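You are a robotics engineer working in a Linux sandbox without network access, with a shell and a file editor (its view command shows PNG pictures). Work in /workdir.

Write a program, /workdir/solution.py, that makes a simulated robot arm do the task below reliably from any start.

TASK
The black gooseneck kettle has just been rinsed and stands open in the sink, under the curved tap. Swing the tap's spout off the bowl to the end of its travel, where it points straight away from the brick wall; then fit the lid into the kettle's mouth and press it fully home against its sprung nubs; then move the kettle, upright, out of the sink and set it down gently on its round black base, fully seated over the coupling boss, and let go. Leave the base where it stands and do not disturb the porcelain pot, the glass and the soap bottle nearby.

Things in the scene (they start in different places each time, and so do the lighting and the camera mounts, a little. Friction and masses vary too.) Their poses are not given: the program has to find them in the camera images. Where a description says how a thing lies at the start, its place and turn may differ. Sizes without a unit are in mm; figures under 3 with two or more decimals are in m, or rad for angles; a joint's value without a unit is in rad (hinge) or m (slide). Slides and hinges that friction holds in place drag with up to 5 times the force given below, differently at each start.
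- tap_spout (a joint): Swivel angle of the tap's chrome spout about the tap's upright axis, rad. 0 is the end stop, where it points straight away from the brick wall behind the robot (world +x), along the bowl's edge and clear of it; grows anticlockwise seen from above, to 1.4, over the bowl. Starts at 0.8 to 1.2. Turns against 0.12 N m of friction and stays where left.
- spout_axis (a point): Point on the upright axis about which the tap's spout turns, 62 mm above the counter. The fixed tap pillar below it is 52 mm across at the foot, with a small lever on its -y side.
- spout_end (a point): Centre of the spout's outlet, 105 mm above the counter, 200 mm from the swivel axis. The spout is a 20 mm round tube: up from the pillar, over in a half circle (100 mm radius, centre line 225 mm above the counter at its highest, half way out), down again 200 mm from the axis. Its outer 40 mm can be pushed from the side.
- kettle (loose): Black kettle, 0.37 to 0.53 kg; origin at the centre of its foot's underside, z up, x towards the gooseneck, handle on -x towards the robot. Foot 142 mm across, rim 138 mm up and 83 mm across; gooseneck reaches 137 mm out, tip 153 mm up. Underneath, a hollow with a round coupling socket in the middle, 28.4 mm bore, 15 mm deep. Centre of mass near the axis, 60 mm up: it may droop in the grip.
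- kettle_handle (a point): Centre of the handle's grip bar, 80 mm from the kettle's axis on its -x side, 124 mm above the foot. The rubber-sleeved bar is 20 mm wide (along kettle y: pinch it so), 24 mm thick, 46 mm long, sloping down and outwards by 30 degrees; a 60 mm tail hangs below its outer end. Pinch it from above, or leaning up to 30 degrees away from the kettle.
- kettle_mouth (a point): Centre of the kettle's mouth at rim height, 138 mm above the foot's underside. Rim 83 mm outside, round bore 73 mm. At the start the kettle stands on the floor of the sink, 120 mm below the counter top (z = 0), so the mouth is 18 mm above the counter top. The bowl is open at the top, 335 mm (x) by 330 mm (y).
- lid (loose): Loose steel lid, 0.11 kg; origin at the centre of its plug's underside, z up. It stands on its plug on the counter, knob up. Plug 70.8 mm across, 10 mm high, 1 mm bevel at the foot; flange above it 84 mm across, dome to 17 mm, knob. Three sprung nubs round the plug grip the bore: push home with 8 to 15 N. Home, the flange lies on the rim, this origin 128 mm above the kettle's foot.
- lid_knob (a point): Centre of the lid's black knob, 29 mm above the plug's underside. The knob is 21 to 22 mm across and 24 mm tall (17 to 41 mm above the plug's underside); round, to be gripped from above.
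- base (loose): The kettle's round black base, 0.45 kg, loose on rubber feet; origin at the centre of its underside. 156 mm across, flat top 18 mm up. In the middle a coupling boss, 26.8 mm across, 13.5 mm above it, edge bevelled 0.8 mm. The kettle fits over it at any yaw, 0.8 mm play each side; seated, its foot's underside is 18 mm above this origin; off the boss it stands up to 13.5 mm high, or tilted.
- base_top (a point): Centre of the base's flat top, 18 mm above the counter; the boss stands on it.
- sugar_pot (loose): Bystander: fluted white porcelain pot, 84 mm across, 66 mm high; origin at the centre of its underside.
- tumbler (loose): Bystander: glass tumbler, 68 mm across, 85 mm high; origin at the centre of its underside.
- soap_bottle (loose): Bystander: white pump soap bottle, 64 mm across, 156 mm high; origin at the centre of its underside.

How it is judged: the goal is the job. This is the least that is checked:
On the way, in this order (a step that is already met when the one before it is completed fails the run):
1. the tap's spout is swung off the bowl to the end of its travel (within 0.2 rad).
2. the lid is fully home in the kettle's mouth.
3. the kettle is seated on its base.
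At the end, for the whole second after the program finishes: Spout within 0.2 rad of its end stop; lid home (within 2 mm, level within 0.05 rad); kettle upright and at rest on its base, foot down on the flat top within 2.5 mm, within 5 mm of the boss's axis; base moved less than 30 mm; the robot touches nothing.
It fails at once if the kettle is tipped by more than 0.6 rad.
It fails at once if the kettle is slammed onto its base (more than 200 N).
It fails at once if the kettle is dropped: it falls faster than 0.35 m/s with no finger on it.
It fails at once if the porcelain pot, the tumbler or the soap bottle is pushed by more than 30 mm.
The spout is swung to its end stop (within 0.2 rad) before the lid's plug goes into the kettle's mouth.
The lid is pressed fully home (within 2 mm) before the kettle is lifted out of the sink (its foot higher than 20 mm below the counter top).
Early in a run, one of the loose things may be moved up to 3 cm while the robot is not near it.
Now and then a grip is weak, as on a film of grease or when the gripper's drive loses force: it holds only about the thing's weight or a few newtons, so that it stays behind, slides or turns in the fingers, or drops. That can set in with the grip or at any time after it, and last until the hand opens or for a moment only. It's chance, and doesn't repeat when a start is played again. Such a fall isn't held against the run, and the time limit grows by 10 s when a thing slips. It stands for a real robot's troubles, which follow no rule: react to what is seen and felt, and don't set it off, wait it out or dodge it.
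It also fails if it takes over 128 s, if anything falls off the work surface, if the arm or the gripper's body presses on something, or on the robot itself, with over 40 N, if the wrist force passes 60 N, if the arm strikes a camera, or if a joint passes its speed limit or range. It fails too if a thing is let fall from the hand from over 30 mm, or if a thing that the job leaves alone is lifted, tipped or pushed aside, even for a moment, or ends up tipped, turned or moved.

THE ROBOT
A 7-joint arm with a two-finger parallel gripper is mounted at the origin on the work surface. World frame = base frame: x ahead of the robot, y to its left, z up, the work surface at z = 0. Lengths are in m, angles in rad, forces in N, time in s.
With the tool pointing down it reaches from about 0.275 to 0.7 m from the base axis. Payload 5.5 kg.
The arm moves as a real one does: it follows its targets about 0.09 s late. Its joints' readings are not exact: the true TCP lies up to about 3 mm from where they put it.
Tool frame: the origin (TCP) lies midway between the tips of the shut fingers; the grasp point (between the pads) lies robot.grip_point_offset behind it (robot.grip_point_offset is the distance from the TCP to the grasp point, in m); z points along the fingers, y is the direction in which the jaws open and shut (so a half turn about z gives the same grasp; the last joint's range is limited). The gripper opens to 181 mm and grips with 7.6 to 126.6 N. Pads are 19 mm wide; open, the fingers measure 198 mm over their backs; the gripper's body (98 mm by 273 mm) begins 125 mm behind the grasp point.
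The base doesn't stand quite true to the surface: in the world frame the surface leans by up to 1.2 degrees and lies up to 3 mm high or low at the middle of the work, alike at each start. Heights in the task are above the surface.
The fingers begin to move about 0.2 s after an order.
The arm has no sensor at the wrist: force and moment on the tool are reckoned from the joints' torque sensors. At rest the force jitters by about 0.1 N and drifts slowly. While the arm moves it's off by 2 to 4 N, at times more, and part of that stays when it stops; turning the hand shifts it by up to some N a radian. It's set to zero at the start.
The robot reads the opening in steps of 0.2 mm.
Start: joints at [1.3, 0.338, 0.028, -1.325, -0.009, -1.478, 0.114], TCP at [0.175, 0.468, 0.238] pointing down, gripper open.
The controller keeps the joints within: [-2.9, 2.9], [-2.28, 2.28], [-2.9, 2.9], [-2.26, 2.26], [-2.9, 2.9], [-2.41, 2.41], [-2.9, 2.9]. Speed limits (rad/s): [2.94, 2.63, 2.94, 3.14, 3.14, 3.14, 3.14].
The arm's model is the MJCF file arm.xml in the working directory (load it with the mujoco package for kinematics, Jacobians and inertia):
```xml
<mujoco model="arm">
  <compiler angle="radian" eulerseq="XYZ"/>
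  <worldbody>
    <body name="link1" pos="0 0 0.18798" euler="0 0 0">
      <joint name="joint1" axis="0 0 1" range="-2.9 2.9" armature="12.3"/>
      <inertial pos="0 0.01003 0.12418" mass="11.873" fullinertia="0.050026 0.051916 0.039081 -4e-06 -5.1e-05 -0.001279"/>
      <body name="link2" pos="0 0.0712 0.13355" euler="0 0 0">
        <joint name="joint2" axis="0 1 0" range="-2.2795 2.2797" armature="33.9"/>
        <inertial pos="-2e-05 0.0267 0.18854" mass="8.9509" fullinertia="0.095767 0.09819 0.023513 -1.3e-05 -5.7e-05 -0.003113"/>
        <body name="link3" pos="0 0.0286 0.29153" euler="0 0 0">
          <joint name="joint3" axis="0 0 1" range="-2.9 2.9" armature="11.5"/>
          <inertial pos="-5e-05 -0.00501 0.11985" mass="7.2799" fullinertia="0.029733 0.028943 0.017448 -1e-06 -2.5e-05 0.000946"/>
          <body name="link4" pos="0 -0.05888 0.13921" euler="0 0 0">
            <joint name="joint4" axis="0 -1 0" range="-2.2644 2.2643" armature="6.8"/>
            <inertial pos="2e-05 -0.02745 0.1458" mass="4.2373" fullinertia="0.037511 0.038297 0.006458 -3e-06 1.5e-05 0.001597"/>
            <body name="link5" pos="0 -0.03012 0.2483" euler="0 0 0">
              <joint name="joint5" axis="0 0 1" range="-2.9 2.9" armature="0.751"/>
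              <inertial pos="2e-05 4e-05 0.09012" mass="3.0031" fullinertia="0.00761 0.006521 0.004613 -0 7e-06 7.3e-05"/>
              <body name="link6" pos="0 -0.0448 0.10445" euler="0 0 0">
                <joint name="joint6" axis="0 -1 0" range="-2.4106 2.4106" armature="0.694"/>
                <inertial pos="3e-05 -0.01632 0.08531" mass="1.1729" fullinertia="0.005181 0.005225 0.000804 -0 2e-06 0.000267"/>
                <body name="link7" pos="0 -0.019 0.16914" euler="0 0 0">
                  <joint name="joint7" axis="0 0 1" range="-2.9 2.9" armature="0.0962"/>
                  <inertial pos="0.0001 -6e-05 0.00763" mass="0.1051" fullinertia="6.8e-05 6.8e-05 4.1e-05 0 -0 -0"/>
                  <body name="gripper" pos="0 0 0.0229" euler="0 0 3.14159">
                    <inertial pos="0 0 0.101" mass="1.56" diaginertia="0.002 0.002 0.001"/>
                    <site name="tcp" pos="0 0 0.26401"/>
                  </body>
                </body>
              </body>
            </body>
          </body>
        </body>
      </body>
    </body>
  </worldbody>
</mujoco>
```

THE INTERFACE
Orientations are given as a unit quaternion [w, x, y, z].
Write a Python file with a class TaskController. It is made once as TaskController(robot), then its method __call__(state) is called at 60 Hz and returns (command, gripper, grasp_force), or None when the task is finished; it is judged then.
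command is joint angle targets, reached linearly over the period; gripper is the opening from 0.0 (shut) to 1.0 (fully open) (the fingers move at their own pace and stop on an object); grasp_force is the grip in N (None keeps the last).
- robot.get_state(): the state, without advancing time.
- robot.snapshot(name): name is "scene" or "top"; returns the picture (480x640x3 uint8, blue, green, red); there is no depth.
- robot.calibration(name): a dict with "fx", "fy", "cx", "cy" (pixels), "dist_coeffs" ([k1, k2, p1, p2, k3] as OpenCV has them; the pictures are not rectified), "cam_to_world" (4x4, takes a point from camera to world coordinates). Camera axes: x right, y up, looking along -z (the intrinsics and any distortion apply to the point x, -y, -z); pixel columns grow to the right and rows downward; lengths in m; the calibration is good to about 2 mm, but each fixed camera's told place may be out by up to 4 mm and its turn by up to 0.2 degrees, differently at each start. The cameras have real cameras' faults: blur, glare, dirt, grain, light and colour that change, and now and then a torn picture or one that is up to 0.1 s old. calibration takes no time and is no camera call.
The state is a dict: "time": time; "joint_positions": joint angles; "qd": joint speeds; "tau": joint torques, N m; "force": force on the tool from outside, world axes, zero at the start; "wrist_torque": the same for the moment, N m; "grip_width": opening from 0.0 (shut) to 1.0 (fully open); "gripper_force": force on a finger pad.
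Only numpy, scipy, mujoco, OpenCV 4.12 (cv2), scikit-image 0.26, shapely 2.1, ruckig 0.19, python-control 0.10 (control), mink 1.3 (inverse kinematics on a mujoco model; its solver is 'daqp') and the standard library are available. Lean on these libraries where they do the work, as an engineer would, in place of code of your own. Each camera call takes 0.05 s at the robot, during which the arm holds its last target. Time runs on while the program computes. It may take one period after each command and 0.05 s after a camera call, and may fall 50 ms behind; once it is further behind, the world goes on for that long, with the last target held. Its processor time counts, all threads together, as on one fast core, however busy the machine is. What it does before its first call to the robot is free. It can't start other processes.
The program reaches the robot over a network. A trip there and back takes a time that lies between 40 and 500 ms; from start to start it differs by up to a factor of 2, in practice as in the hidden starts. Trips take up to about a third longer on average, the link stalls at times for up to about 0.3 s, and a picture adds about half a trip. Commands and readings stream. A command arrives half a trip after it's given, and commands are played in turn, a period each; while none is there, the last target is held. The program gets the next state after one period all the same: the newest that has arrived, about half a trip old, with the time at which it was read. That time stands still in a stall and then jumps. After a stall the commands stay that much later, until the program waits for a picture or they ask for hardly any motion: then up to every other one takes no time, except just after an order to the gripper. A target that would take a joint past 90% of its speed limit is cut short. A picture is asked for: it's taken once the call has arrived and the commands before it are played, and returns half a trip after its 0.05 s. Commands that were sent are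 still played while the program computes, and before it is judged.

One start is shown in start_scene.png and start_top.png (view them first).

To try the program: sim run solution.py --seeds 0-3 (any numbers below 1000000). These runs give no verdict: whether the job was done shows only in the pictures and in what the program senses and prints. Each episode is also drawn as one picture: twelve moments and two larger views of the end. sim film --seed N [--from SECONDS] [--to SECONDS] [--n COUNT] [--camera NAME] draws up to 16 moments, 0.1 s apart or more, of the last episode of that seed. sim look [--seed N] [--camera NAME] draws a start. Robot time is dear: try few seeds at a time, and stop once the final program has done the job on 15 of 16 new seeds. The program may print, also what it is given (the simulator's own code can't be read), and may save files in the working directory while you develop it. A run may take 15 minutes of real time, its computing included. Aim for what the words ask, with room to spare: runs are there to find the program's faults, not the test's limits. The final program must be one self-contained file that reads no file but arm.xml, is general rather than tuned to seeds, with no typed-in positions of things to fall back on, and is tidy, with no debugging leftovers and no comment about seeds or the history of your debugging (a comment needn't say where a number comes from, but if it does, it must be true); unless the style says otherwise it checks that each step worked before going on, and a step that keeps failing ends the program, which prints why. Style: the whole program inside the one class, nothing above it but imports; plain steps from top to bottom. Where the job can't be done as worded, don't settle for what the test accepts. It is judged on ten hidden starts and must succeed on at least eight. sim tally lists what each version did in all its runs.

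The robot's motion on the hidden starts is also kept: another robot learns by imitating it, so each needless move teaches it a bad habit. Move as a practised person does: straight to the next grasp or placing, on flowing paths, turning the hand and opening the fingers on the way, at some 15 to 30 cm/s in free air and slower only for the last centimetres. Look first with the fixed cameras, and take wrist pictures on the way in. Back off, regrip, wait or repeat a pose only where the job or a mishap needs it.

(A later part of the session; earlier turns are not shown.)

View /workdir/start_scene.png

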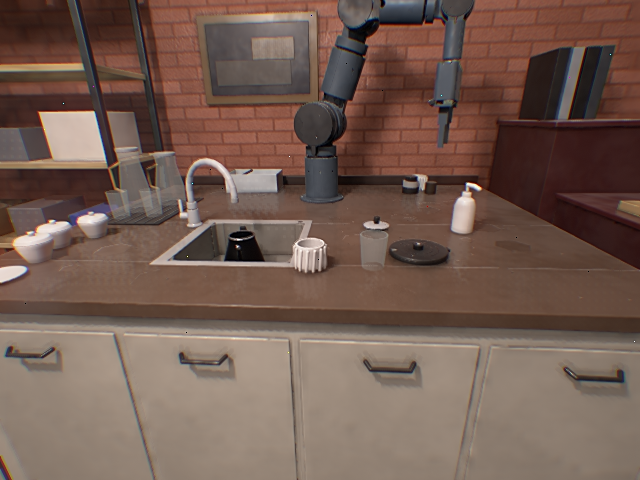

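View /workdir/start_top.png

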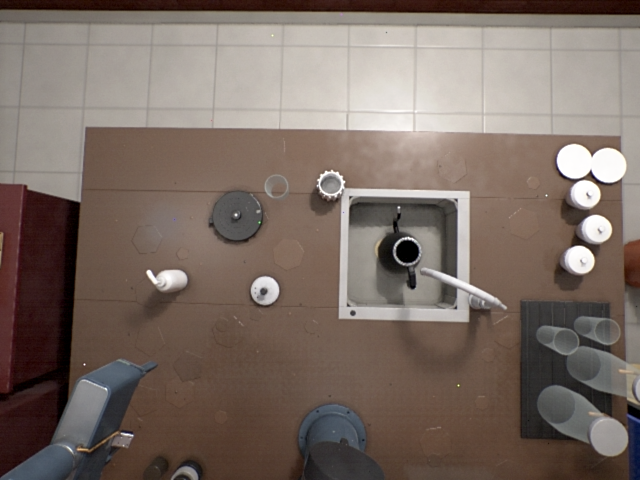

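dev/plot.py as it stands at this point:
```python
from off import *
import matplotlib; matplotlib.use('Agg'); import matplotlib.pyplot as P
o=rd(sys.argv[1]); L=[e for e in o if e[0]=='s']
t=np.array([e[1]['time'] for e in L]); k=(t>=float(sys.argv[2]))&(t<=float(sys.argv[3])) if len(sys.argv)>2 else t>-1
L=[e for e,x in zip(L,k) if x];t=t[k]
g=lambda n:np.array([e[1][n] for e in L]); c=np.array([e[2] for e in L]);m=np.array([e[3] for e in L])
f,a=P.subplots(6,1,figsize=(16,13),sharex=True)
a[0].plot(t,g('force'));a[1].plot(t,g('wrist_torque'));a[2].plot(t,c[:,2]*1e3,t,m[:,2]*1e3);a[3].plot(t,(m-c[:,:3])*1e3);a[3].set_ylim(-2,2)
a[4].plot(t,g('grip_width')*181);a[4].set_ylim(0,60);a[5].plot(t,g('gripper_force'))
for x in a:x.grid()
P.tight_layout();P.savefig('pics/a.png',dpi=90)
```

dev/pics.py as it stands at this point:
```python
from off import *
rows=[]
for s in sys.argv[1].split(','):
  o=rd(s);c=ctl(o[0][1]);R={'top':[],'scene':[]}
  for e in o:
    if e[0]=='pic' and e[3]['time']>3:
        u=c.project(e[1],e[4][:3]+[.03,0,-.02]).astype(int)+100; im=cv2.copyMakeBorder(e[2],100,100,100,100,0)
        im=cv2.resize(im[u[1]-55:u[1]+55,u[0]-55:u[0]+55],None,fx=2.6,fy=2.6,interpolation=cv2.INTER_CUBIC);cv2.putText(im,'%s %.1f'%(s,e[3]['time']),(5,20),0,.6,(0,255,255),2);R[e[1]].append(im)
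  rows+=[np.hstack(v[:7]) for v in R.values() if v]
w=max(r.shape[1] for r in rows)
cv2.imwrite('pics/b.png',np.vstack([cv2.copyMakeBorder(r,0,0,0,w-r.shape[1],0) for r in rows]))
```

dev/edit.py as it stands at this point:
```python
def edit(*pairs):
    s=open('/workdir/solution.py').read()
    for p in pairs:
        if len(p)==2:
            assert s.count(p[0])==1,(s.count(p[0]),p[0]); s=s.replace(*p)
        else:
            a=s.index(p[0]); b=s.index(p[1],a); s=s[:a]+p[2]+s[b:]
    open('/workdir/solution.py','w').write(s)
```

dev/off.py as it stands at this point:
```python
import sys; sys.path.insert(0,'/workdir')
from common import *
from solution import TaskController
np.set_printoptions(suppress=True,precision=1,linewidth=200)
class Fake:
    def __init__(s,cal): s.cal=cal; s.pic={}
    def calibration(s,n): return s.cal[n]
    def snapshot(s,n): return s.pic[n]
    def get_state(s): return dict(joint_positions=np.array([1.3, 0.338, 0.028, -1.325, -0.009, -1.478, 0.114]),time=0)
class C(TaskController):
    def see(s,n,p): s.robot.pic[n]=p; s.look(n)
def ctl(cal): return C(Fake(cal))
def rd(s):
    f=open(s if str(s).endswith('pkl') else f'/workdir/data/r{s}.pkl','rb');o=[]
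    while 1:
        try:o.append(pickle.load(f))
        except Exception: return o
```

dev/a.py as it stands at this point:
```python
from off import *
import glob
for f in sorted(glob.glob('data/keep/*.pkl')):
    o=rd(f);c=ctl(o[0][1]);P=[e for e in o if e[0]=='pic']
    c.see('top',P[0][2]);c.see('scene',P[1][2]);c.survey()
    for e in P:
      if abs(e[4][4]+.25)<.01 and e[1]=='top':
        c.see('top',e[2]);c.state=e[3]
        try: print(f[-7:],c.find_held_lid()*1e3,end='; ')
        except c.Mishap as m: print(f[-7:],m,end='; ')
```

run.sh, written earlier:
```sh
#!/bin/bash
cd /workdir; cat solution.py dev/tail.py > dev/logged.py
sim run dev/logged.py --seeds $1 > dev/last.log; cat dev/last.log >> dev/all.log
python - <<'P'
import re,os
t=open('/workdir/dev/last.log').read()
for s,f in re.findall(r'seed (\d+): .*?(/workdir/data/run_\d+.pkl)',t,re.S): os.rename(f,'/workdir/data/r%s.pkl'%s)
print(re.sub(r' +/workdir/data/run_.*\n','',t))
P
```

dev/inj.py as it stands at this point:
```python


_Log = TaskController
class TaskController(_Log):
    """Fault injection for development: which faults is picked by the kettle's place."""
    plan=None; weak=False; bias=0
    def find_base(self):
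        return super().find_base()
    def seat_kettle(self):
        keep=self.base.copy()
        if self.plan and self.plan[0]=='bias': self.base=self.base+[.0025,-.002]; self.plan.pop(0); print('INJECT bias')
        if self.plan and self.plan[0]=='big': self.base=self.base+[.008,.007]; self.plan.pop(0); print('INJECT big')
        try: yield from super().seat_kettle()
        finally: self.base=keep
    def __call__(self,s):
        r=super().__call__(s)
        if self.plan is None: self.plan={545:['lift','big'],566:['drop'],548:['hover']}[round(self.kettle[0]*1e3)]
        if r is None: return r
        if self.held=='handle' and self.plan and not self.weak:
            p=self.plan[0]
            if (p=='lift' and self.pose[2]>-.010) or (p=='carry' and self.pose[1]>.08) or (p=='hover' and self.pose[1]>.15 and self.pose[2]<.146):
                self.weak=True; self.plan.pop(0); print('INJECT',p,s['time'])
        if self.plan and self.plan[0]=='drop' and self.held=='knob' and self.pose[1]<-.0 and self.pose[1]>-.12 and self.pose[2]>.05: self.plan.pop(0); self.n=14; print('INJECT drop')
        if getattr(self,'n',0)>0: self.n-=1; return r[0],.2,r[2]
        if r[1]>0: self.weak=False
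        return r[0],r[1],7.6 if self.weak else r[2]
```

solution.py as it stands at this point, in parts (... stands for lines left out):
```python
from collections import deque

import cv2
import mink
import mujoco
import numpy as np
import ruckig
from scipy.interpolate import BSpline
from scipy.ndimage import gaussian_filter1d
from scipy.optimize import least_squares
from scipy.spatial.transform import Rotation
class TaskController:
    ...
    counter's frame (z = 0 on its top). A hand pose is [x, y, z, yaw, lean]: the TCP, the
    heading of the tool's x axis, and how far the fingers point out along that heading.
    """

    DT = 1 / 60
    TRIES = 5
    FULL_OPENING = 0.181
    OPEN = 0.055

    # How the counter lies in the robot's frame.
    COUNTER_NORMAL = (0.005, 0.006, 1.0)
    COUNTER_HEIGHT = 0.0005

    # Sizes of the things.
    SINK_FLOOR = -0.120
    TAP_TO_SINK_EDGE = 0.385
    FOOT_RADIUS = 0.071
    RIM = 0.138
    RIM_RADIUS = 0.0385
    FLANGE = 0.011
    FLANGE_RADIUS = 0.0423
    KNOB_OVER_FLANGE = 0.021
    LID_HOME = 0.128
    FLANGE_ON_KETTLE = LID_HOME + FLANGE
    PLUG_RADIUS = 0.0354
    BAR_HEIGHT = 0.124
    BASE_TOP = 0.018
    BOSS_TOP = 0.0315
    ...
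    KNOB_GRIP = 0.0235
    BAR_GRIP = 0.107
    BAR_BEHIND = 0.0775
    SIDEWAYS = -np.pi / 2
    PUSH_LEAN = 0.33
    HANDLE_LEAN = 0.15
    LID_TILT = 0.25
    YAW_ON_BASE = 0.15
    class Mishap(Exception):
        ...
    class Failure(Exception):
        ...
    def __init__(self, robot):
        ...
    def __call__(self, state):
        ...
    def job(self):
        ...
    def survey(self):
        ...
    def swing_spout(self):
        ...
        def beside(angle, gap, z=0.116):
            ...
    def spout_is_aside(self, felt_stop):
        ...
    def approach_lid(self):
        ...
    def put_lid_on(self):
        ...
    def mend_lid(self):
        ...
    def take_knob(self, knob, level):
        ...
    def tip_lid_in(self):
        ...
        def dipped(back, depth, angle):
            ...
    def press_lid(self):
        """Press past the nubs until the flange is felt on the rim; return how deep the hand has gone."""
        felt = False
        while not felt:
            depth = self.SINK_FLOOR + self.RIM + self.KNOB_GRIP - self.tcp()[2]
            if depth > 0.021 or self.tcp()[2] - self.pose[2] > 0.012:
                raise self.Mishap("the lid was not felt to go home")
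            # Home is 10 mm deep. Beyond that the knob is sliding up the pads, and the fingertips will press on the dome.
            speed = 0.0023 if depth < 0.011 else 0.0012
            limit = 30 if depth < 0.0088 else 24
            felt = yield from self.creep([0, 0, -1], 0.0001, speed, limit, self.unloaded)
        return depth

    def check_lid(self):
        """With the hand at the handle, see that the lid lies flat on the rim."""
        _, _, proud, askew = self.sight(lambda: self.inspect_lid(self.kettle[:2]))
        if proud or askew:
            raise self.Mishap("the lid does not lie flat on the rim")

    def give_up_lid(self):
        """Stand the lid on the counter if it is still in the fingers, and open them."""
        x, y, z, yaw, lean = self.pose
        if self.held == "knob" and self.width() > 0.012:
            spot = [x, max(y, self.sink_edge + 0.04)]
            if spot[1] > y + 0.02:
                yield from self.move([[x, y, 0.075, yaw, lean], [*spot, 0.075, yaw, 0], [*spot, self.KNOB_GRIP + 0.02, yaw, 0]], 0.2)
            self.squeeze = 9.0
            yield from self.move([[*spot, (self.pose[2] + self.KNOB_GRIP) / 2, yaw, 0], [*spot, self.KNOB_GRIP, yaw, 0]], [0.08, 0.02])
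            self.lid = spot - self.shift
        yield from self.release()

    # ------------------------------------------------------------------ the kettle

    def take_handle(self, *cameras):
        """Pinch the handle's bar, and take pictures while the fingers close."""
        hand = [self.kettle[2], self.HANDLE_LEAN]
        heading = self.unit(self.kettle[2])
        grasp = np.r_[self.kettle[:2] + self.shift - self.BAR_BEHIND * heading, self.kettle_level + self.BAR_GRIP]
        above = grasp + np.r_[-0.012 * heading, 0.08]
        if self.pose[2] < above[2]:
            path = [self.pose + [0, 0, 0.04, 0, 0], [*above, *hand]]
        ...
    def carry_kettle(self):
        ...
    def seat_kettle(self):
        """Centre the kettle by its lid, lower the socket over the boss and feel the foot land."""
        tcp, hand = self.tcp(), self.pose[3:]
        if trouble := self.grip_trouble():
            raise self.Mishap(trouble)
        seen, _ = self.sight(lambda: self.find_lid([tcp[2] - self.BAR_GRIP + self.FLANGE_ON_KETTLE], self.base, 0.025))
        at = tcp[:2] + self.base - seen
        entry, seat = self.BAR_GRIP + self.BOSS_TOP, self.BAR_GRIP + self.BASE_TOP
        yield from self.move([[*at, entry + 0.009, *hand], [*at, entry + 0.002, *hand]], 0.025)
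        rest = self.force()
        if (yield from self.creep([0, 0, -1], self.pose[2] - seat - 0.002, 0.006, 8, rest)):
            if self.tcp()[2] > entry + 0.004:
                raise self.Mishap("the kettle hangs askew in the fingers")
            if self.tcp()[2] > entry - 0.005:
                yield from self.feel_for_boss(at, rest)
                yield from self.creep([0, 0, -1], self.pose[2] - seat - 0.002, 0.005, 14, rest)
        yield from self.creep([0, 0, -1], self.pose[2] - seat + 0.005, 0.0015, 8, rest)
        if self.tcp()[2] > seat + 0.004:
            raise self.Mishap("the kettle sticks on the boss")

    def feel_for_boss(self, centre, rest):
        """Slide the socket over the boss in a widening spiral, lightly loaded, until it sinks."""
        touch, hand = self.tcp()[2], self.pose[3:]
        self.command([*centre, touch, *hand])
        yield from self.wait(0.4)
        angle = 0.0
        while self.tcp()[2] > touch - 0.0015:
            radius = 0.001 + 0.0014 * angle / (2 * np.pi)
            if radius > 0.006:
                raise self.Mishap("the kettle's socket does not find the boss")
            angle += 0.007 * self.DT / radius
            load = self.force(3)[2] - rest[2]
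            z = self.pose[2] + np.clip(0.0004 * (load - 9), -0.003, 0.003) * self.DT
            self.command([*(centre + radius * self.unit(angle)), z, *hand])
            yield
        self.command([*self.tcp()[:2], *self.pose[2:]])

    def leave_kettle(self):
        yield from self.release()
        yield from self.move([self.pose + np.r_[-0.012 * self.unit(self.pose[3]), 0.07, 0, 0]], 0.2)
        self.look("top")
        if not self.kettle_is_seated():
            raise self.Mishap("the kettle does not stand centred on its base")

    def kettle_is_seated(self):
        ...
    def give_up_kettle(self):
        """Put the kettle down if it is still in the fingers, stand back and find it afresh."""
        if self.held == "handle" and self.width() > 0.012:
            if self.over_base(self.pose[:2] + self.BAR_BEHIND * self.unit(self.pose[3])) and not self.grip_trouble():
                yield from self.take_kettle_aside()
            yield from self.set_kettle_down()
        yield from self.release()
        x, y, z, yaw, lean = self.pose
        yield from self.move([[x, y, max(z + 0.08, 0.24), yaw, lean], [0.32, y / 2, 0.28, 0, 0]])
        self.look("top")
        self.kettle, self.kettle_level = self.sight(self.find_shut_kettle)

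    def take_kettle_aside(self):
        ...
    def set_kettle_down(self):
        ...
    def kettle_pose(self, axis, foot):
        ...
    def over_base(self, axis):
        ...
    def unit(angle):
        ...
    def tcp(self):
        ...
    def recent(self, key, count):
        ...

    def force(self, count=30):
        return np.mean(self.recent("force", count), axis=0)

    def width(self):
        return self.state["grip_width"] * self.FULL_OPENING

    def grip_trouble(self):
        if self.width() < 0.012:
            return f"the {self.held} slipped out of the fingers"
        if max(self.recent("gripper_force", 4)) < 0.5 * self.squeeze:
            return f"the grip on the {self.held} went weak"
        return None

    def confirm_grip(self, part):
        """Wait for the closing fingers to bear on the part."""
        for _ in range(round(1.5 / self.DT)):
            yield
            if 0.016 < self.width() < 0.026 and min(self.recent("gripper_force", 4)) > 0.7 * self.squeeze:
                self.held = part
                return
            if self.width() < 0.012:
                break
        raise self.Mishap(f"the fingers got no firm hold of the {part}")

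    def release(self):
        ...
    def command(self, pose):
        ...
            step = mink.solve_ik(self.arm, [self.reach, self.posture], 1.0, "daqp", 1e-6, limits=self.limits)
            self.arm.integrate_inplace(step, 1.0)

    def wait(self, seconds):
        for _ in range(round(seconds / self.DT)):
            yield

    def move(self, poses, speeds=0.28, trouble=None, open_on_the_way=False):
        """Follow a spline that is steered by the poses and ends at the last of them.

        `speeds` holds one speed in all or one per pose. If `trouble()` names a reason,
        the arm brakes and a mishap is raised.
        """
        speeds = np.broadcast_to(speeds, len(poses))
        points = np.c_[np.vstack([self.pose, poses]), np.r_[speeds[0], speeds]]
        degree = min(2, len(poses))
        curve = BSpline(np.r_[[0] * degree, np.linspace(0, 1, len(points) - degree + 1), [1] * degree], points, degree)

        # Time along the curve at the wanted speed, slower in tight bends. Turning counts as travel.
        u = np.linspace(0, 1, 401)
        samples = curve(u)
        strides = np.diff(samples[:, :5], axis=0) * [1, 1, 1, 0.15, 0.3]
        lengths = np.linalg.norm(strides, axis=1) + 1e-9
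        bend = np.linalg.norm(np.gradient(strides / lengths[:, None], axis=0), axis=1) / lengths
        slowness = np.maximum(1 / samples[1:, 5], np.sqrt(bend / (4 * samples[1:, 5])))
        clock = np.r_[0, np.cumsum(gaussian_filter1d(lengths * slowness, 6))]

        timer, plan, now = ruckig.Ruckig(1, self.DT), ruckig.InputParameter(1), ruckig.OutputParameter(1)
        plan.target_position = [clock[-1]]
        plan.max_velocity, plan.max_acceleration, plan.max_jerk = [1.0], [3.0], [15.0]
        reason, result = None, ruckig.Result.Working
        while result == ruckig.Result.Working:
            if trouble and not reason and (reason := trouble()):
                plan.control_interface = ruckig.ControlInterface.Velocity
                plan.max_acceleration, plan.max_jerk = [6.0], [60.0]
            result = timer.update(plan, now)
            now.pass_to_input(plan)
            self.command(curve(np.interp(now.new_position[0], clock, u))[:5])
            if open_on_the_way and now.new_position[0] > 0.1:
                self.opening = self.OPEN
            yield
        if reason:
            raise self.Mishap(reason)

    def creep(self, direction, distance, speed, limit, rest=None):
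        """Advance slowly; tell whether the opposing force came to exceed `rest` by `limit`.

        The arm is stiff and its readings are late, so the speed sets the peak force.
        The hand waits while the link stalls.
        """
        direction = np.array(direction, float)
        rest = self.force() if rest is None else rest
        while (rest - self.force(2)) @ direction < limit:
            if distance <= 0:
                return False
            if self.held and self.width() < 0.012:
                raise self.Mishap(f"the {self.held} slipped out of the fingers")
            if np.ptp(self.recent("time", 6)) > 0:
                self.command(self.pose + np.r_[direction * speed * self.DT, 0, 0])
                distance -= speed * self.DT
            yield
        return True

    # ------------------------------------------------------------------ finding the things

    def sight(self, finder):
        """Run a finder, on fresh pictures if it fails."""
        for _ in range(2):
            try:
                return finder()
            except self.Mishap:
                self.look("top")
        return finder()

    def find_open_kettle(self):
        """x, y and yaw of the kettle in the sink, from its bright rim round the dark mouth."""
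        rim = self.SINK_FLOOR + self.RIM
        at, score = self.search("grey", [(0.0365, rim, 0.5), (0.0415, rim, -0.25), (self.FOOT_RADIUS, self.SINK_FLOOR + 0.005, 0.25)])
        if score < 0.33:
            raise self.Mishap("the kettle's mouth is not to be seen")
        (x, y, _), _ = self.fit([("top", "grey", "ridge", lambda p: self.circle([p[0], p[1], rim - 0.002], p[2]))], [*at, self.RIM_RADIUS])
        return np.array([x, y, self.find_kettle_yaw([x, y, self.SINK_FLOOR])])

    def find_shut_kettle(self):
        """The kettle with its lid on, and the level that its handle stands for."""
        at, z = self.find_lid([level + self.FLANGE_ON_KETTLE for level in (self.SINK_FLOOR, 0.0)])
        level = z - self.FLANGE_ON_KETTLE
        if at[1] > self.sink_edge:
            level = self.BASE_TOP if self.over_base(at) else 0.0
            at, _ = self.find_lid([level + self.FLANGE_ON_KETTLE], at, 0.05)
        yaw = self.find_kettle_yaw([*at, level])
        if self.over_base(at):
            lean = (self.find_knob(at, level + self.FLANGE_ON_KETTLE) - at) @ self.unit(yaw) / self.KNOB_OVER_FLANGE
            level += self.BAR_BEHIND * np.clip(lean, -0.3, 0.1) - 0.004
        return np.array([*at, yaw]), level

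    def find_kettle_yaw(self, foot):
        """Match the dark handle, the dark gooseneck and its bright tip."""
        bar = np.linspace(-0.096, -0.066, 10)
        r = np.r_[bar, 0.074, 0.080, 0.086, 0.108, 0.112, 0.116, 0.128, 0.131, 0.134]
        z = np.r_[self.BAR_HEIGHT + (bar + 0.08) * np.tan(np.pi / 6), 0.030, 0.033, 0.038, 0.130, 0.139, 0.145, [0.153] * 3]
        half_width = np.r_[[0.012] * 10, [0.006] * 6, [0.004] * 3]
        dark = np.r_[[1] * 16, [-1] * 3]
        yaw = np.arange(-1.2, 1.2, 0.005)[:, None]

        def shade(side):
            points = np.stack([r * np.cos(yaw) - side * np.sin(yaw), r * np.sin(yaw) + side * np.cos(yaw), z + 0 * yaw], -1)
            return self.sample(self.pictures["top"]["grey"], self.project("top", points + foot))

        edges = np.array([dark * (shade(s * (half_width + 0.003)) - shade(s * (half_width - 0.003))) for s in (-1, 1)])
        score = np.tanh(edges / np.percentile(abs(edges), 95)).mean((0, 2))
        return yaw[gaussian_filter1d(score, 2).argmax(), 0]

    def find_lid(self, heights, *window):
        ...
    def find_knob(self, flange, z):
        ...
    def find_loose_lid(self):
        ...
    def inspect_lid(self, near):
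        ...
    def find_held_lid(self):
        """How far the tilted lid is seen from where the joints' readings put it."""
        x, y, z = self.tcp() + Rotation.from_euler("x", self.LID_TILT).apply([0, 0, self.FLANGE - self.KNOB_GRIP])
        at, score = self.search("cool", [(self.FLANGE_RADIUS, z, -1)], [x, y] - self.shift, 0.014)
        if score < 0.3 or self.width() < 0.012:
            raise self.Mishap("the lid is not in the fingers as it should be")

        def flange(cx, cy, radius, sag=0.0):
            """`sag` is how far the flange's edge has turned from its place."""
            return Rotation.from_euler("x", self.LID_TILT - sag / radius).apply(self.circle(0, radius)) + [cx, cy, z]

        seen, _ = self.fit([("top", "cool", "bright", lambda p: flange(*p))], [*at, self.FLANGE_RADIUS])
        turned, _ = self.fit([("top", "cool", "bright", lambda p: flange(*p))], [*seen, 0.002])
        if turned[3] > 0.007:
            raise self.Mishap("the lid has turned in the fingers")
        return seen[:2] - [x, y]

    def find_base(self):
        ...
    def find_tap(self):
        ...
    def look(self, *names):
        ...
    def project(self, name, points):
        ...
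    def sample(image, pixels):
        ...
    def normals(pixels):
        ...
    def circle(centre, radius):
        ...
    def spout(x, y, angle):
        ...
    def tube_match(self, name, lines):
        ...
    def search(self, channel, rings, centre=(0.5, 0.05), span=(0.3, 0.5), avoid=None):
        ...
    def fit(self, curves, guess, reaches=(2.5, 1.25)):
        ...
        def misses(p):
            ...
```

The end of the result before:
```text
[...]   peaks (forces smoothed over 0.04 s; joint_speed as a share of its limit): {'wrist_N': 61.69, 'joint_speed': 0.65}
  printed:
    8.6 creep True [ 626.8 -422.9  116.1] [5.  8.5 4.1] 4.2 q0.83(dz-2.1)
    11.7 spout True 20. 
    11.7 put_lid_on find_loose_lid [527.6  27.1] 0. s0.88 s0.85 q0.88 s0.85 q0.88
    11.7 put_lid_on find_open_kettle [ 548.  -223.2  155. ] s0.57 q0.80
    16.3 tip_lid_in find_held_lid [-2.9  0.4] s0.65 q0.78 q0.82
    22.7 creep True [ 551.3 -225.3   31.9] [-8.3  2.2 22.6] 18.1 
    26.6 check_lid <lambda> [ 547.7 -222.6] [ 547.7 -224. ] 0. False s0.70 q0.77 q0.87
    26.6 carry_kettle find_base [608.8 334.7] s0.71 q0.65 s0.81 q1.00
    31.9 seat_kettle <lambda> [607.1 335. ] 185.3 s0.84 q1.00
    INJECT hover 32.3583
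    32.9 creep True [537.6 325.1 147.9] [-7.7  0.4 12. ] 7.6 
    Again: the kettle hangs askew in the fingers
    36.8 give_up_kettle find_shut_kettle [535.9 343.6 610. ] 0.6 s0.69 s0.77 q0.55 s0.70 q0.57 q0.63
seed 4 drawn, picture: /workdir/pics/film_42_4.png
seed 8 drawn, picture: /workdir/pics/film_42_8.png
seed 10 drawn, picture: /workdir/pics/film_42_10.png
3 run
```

```bash
cd /workdir; python dev/plot.py 4 39 50; cp pics/a.png pics/c.png; python dev/plot.py 10 36.5 50; cp pics/a.png pics/d.png;  python dev/plot.py 8 13 35; python dev/pics.py 8
```

View /workdir/pics/c.png

View /workdir/pics/film_42_10.png

View /workdir/pics/a.png

View /workdir/pics/b.png

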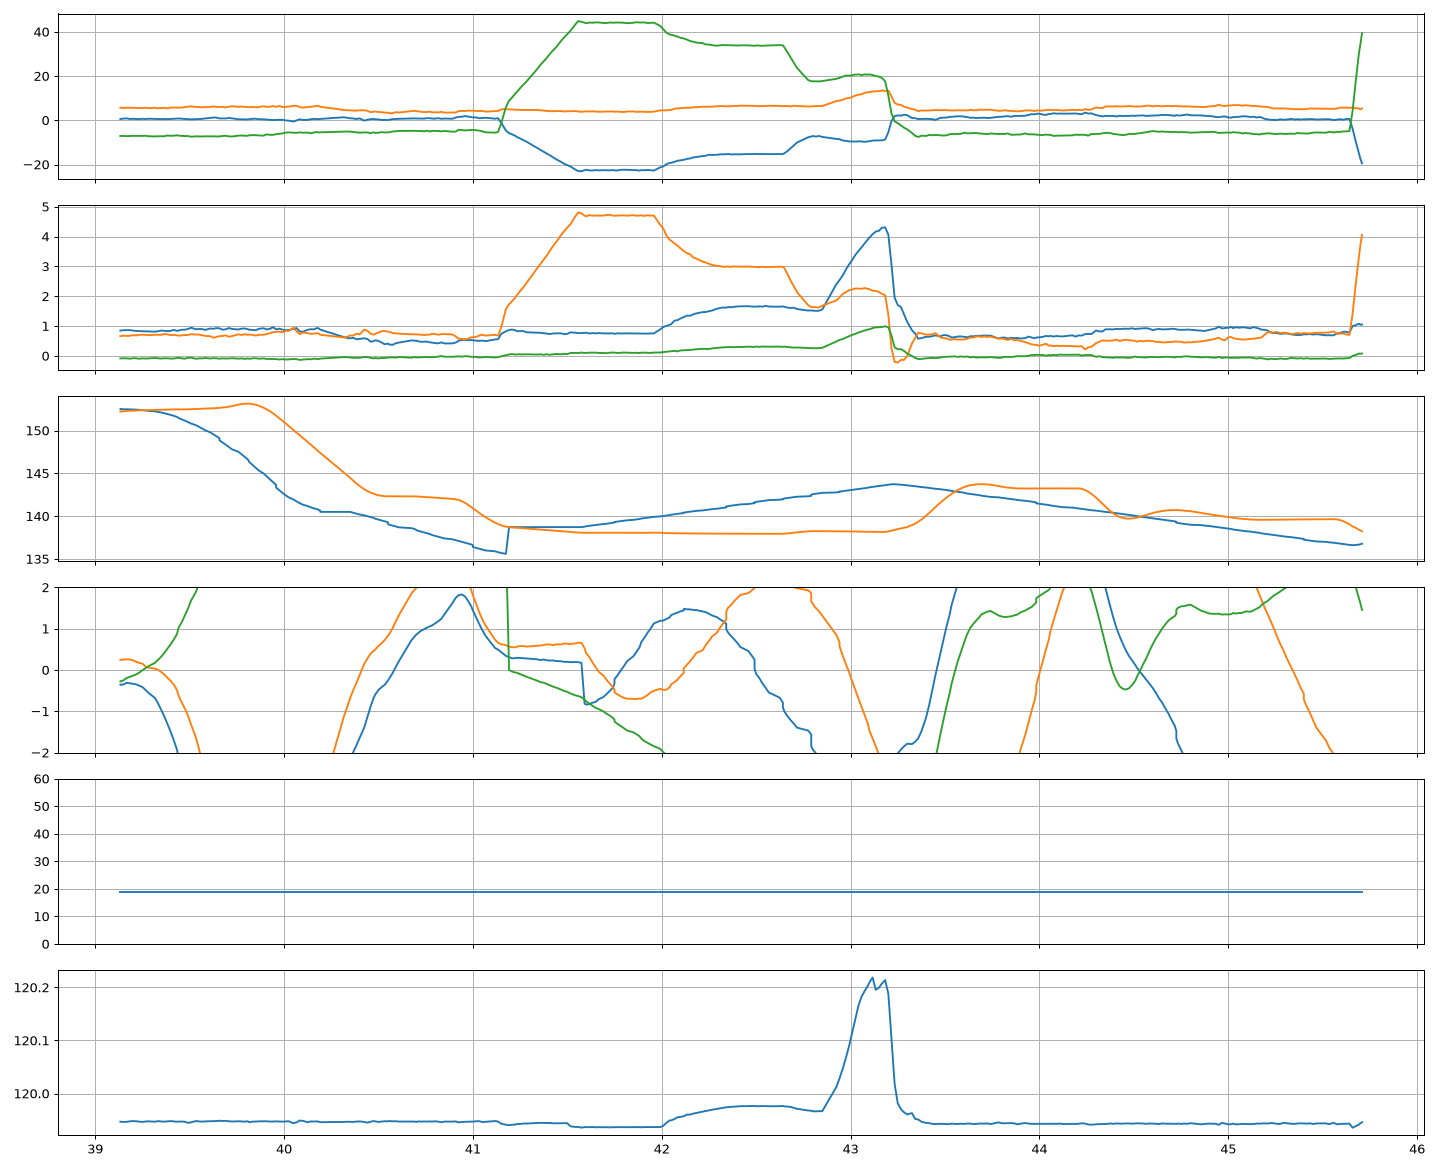

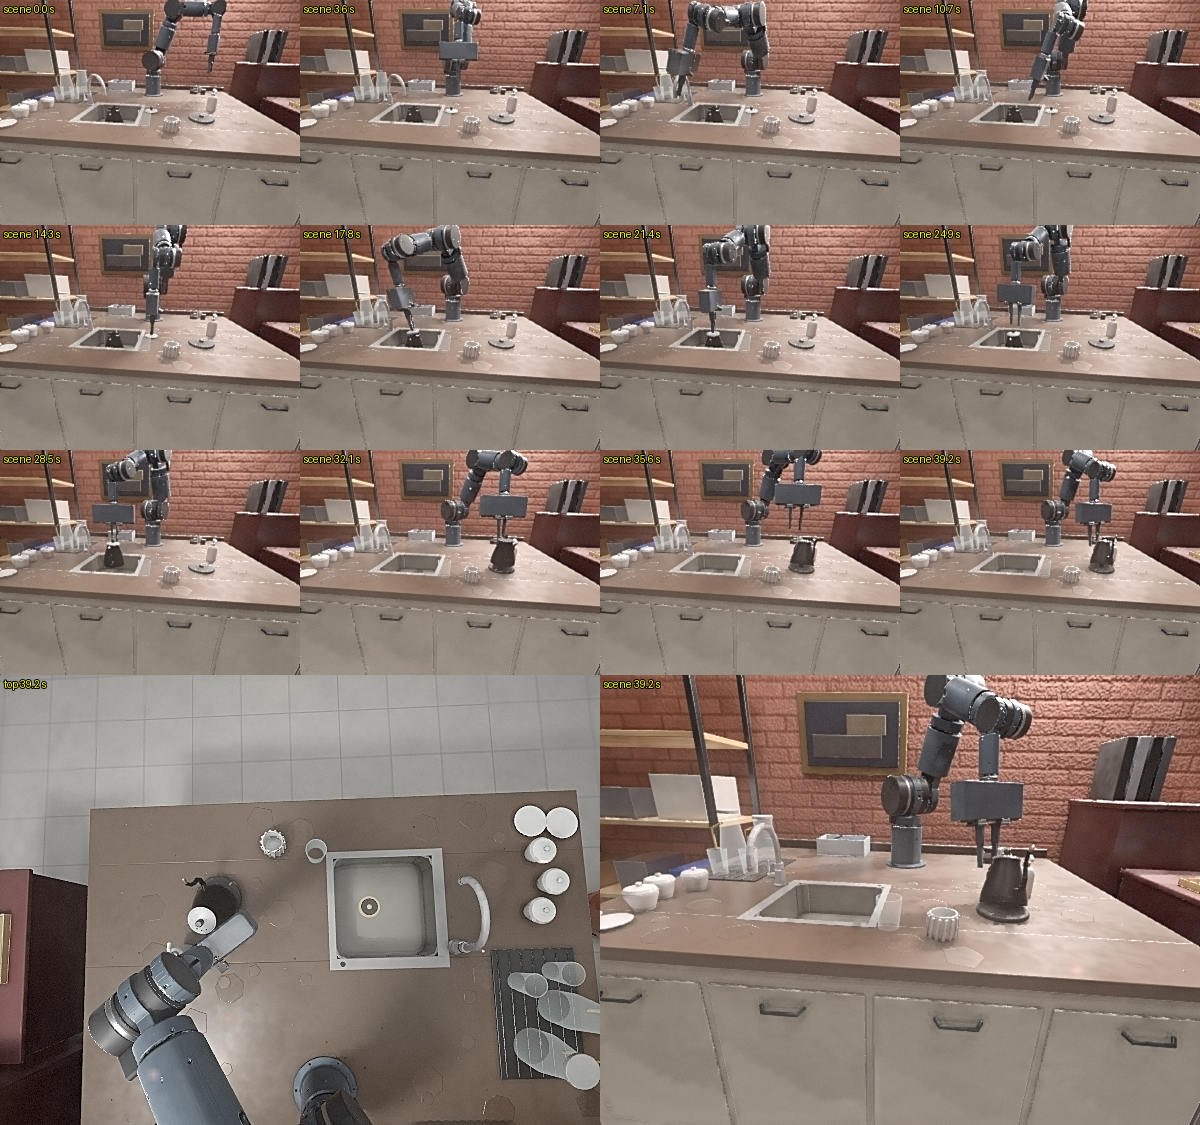

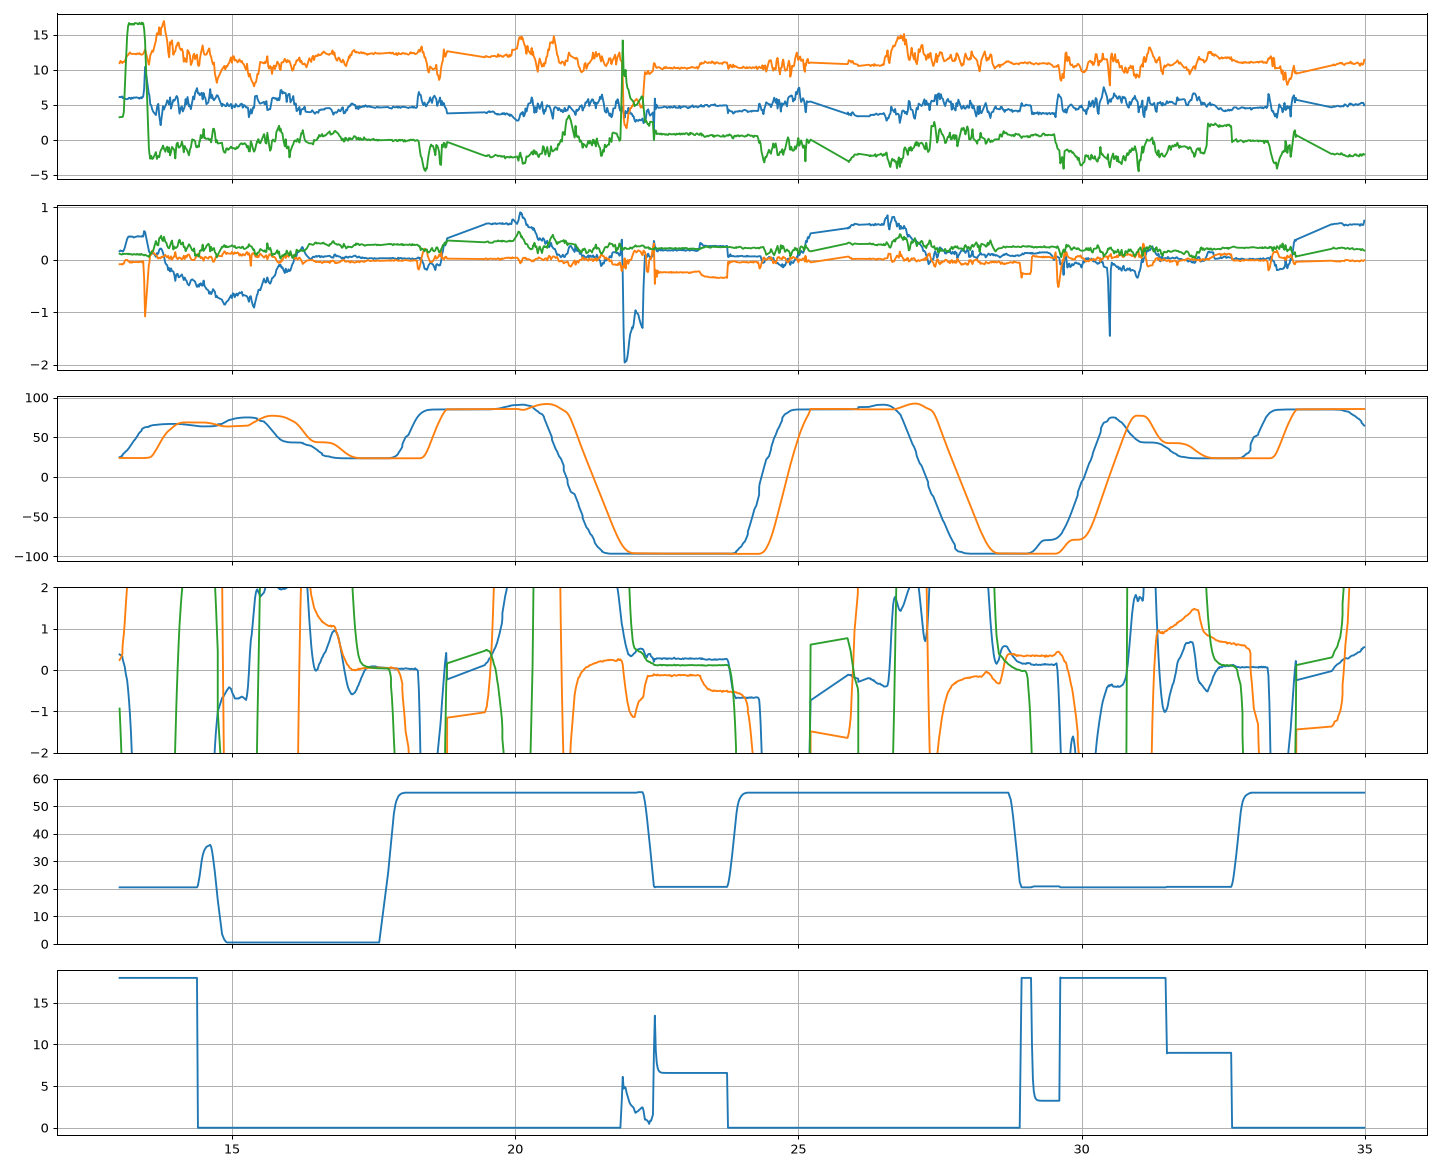

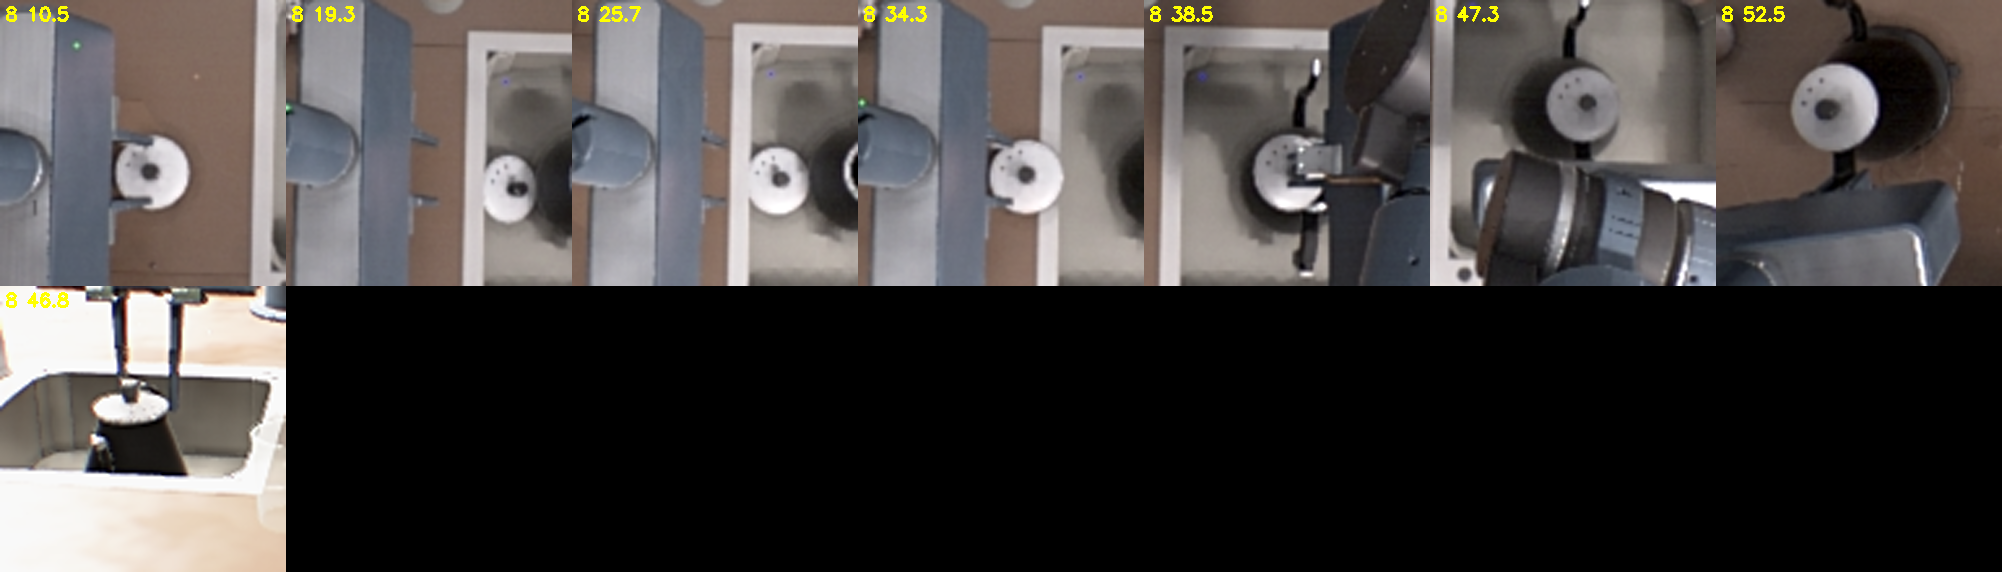

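```bash
cd /workdir; cp data/r10.pkl data/lean10.pkl; cd dev; python - <<'E'
from edit import edit
edit(
("        rest = self.force()\n        if (yield from self.creep([0, 0, -1], self.pose[2] - seat","    def leave_kettle",'''        rest = self.force()
        while self.tcp()[2] > entry - 0.002:
            if (yield from self.creep(self.DOWN, 0.0001, 0.0028, 7, rest)):
                if self.tcp()[2] > entry + 0.004:
                    raise self.Mishap("the kettle hangs askew in the fingers")
                yield from self.feel_for_boss(at, rest)
        yield from self.creep(self.DOWN, self.pose[2] - seat - 0.0015, 0.006, 12, rest)
        yield from self.creep(self.DOWN, self.pose[2] - seat + 0.005, 0.0015, 8, rest)
        if self.tcp()[2] > seat + 0.004:
            raise self.Mishap("the kettle sticks on the boss")

    def feel_for_boss(self, centre, rest):
        """Slide the socket over the boss in a widening spiral, lightly loaded, until it sinks."""
        touch, hand = self.tcp()[2], self.pose[3:]
        angle, z = 0.0, touch
        while self.tcp()[2] > touch - 0.0012:
            radius = 0.001 + 0.0013 * angle / (2 * np.pi)
            if radius > 0.0055:
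                raise self.Mishap("the kettle's socket does not find the boss")
            angle += 0.006 * self.DT / radius
            excess = self.force(3)[2] - rest[2] - 10
            z = np.clip(z + np.clip(0.0003 * excess, -0.002, 0.002) * self.DT, touch - 0.0035, touch)
            self.command([*(centre + radius * self.unit(angle)), z, *hand])
            yield
        self.command([*self.tcp()[:2], z, *hand])
        yield from self.creep(self.DOWN, 0.003, 0.0028, 20, rest)

'''),
("self.creep([0, 0, -1], 0.0001, speed","self.creep(self.DOWN, 0.0001, speed"),
("    OPEN = 0.055\n","    OPEN = 0.055\n    DOWN = (0, 0, -1)\n"),
("    def give_up_lid","    # ------------------------------------------------------------------ the kettle",'''    def give_up_lid(self):
        """Stand the lid on the counter if it is still in the fingers, and open them."""
        x, y, _, yaw, lean = self.pose
        if self.held == "knob":
            yield from self.settle()
            spot = [x, max(y, self.sink_edge + 0.04)]
            with suppress(self.Mishap):
                if spot[1] > y + 0.02:
                    yield from self.move([[x, y, 0.075, yaw, lean], [*spot, 0.075, yaw, 0], [*spot, self.KNOB_GRIP + 0.025, yaw, 0]],
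                                         0.2, self.grip_lost)
                self.squeeze = 9.0
                yield from self.move([[*spot, (self.pose[2] + self.KNOB_GRIP) / 2, yaw, 0], [*spot, self.KNOB_GRIP, yaw, 0]],
                                     [0.06, 0.02], self.grip_lost)
                self.lid = spot - self.shift
        yield from self.release()

'''),
("from collections import deque\n","from collections import deque\nfrom contextlib import suppress\n"),
("    def grip_trouble","    def confirm_grip",'''    def grip_lost(self):
        if self.held and self.width() < 0.012:
            return f"the {self.held} slipped out of the fingers"
        return None

    def grip_trouble(self):
        if not self.grip_lost() and max(self.recent("gripper_force", 4)) < 0.5 * self.squeeze:
            return f"the grip on the {self.held} went weak"
        return self.grip_lost()

'''),
('''            if self.held and self.width() < 0.012:
                raise self.Mishap(f"the {self.held} slipped out of the fingers")
''','''            if reason := self.grip_lost():
                raise self.Mishap(reason)
'''),
("    def move(self",'''    def settle(self):
        """Wait for the late readings to catch up with the hand."""
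        for _ in range(round(0.8 / self.DT)):
            if np.linalg.norm(self.tcp() - self.pose[:3]) < 0.002:
                break
            yield

    def move(self'''),
("            if trouble and not reason and (reason := trouble()):\n","            if trouble and not reason and (reason := trouble()):\n"),
('''        if self.held == "handle" and self.width() > 0.012:
''','''        yield from self.settle()
        if self.held and not self.grip_lost():
'''),
("        if score < 0.3 or self.width() < 0.012:","        if score < 0.3 or self.grip_lost():"),
("        x, y, z, yaw, lean = self.pose\n        yield from self.move([[x, y, max(z + 0.08, 0.24), yaw, lean], [0.32, y / 2, 0.28, 0, 0]])\n",
 "        x, y, z, yaw, lean = self.pose\n        yield from self.move([[x, y, max(z + 0.08, 0.24), yaw, lean], [0.32, y / 2, 0.28, 0, 0]])\n        self.opening = 1.5 * self.OPEN\n"),
("self.find_kettle_yaw([x, y, self.SINK_FLOOR])","self.find_kettle_yaw([x, y, rim], Rotation.identity())"),
("    def find_shut_kettle","        bar = np.linspace",'''    def find_shut_kettle(self):
        """The kettle with its lid on: place, yaw and level of an upright kettle whose handle would be where this one's is."""
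        at, z = self.find_lid([level + self.FLANGE_ON_KETTLE for level in (self.SINK_FLOOR, 0.0)])
        lean = Rotation.identity()
        if at[1] > self.sink_edge:
            at, z = self.find_lid([(self.BASE_TOP if self.over_base(at) else 0.0) + self.FLANGE_ON_KETTLE], at, 0.05)
        if self.over_base(at):
            dx, dy = np.clip((self.find_knob(at, z) - at) / self.KNOB_OVER_FLANGE, -0.3, 0.3)
            lean = Rotation.from_rotvec([-dy, dx, 0])
        yaw = self.find_kettle_yaw([*at, z], lean)
        to_grip = np.r_[-self.BAR_BEHIND * self.unit(yaw), self.BAR_GRIP - self.FLANGE_ON_KETTLE]
        x, y, z = [*at, z] + lean.apply(to_grip) - to_grip
        return np.array([x, y, yaw]), z - self.FLANGE_ON_KETTLE

    def find_kettle_yaw(self, mouth, lean):
        """Match the dark handle, the dark gooseneck and its bright tip."""
'''),
("side * np.cos(yaw), z + 0 * yaw], -1)","side * np.cos(yaw), z - self.RIM + 0 * yaw], -1)"),
('self.project("top", points + foot)','self.project("top", points @ lean.as_matrix().T + mouth)'),
)
E
cd ..; cat > dev/a.py <<'E'
from off import *
o=rd('data/lean10.pkl');c=ctl(o[0][1]);P=[e for e in o if e[0]=='pic']
c.see('top',P[0][2]);c.see('scene',P[1][2]);c.survey();print(c.kettle*1e3)
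c.see('top',P[-1][2]);k,l=c.find_shut_kettle();print(k*1e3,l)
E
python dev/a.py
sed -i "s/{545:\['lift','big'\],566:\['drop'\],548:\['hover'\]}/{545:['big','bias'],566:['bias'],548:['hover']}/" dev/inj.py
sed -i "s/        if self.plan and self.plan\[0\]=='big'/        elif self.plan and self.plan[0]=='big'/" dev/inj.py
dev/run.sh 4,8,10 dev/inj.py | grep -v -e survey -e put_lid -e spout
```

```text
[ 547.9 -223.3  155. ]
[544.3 343.6 325. ] 0.0033177723014426452
seed 4: stopped at 41.23 s: the force at the wrist passed 60 N (41.23 s, 0.59 s of it while the program computed)
  peaks (forces smoothed over 0.04 s; joint_speed as a share of its limit): {'wrist_N': 60.13, 'joint_speed': 0.66}
  printed:
    8.4 creep True [ 625.6 -404.5  116.1] [12.3 14.2 -0.6] 3.0 q0.82(dz4.5)
    Again: the grip on the knob went weak
    21.9 tip_lid_in find_held_lid [-1.4  2.5] s0.60 q0.78 q0.78
    28.5 creep True [ 547.6 -201.7   31.8] [-2.1 14.8 24.5] 18.1 
    32.3 check_lid <lambda> [ 545.  -197.9] [ 545.9 -199.5] 0. False s0.79 q0.87 q1.00
    32.3 carry_kettle find_base [538.3 314.6] s0.74 q0.62 s0.86 q1.00
    INJECT big
    37.3 seat_kettle <lambda> [537.3 313.8] 184.6 s0.90 q1.00
    39.5 creep True [471.7 310.2 139.5] [-4.1  6.6  3.2] 120.0 
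    40.9 creep True [470.8 309.5 138.3] [-22.2   8.4  44.6] 120.0 
    40.9 creep True [470.8 309.5 138.3] [-22.2   8.4  44.6] 120.0 
seed 8: ran (36.92 s, 0.45 s of it while the program computed)
  peaks (forces smoothed over 0.04 s; joint_speed as a share of its limit): {'wrist_N': 39.02, 'joint_speed': 0.57}
  printed:
    7.5 creep True [ 610.  -376.3  115.5] [ 7.7 16.5 -3.9] 3.6 q0.98(dz-3.4)
    15.3 tip_lid_in find_held_lid [-1.5 -2. ] s0.63 q0.82 q0.82
    19.8 creep True [ 567.5 -150.    35.2] [-8.5 14.2 29.2] 18.1 
    23.3 check_lid <lambda> [ 564.1 -150.4] [ 564.1 -151. ] 0. False s0.68 q0.92 q0.80
    23.3 carry_kettle find_base [396.1 387.5] s0.70 q0.65 s0.90 q1.00
    INJECT bias
    28.5 seat_kettle <lambda> [392.9 386.9] 184.6 s0.84 q1.00
    33.0 creep False [327.2 374.1 128.8] [-5.1  5.2 -5.1] 119.9 
    33.4 creep True [327.1 374.  126.4] [-10.8   6.2   1.9] 119.9 
    35.5 END [ 0.8 -0.5] s0.87 q1.00
seed 10: ran (63.19 s, 0.66 s of it while the program computed)
  peaks (forces smoothed over 0.04 s; joint_speed as a share of its limit): {'wrist_N': 39.29, 'joint_speed': 0.65}
  printed:
    8.6 creep True [ 626.9 -422.9  116.1] [5.1 8.7 4.4] 4.3 q0.83(dz-2.1)
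    16.3 tip_lid_in find_held_lid [-2.8  0.4] s0.65 q0.80 q0.78
    22.7 creep True [ 551.2 -225.3   31.9] [-8.   2.1 22.5] 18.1 
    26.6 check_lid <lambda> [ 547.8 -222.5] [ 547.8 -224.1] 0. False s0.71 q0.77 q0.83
    26.6 carry_kettle find_base [608.6 334.7] s0.71 q0.67 s0.80 q1.00
    31.9 seat_kettle <lambda> [607.1 335. ] 185.2 s0.82 q1.00
    INJECT hover 32.3667
    32.9 creep True [537.7 325.2 148.4] [-6.9  1.3 12.3] 7.6 
    Again: the kettle hangs askew in the fingers
    37.6 give_up_kettle find_shut_kettle [563.  349.3 300. ] 4.6 s0.68 s0.83 q0.42 s0.80 q0.40 q0.62
    Again: the kettle has to stand level on the counter first
    48.0 give_up_kettle find_shut_kettle [443.3  27.5 205. ] 0. s0.24 s0.82 s0.93 q1.00 s0.90 q1.00
    50.6 carry_kettle find_base [609.4 335.1] s0.10 s0.71 q0.65 s0.83 q1.00
    54.0 seat_kettle <lambda> [607.2 336.2] 185. s0.84 q1.00
    58.5 creep False [537.8 321.7 129.5] [ 1.2 -0.2 -4.3] 119.8 
    59.5 creep True [537.7 321.6 125.7] [-3.8 -1.1  2.8] 119.8 
    61.7 END [0.1 0.4] s0.85 q1.00
seed 4 drawn, picture: /workdir/pics/film_45_4.png
seed 8 drawn, picture: /workdir/pics/film_45_8.png
seed 10 drawn, picture: /workdir/pics/film_45_10.png
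3 run
```

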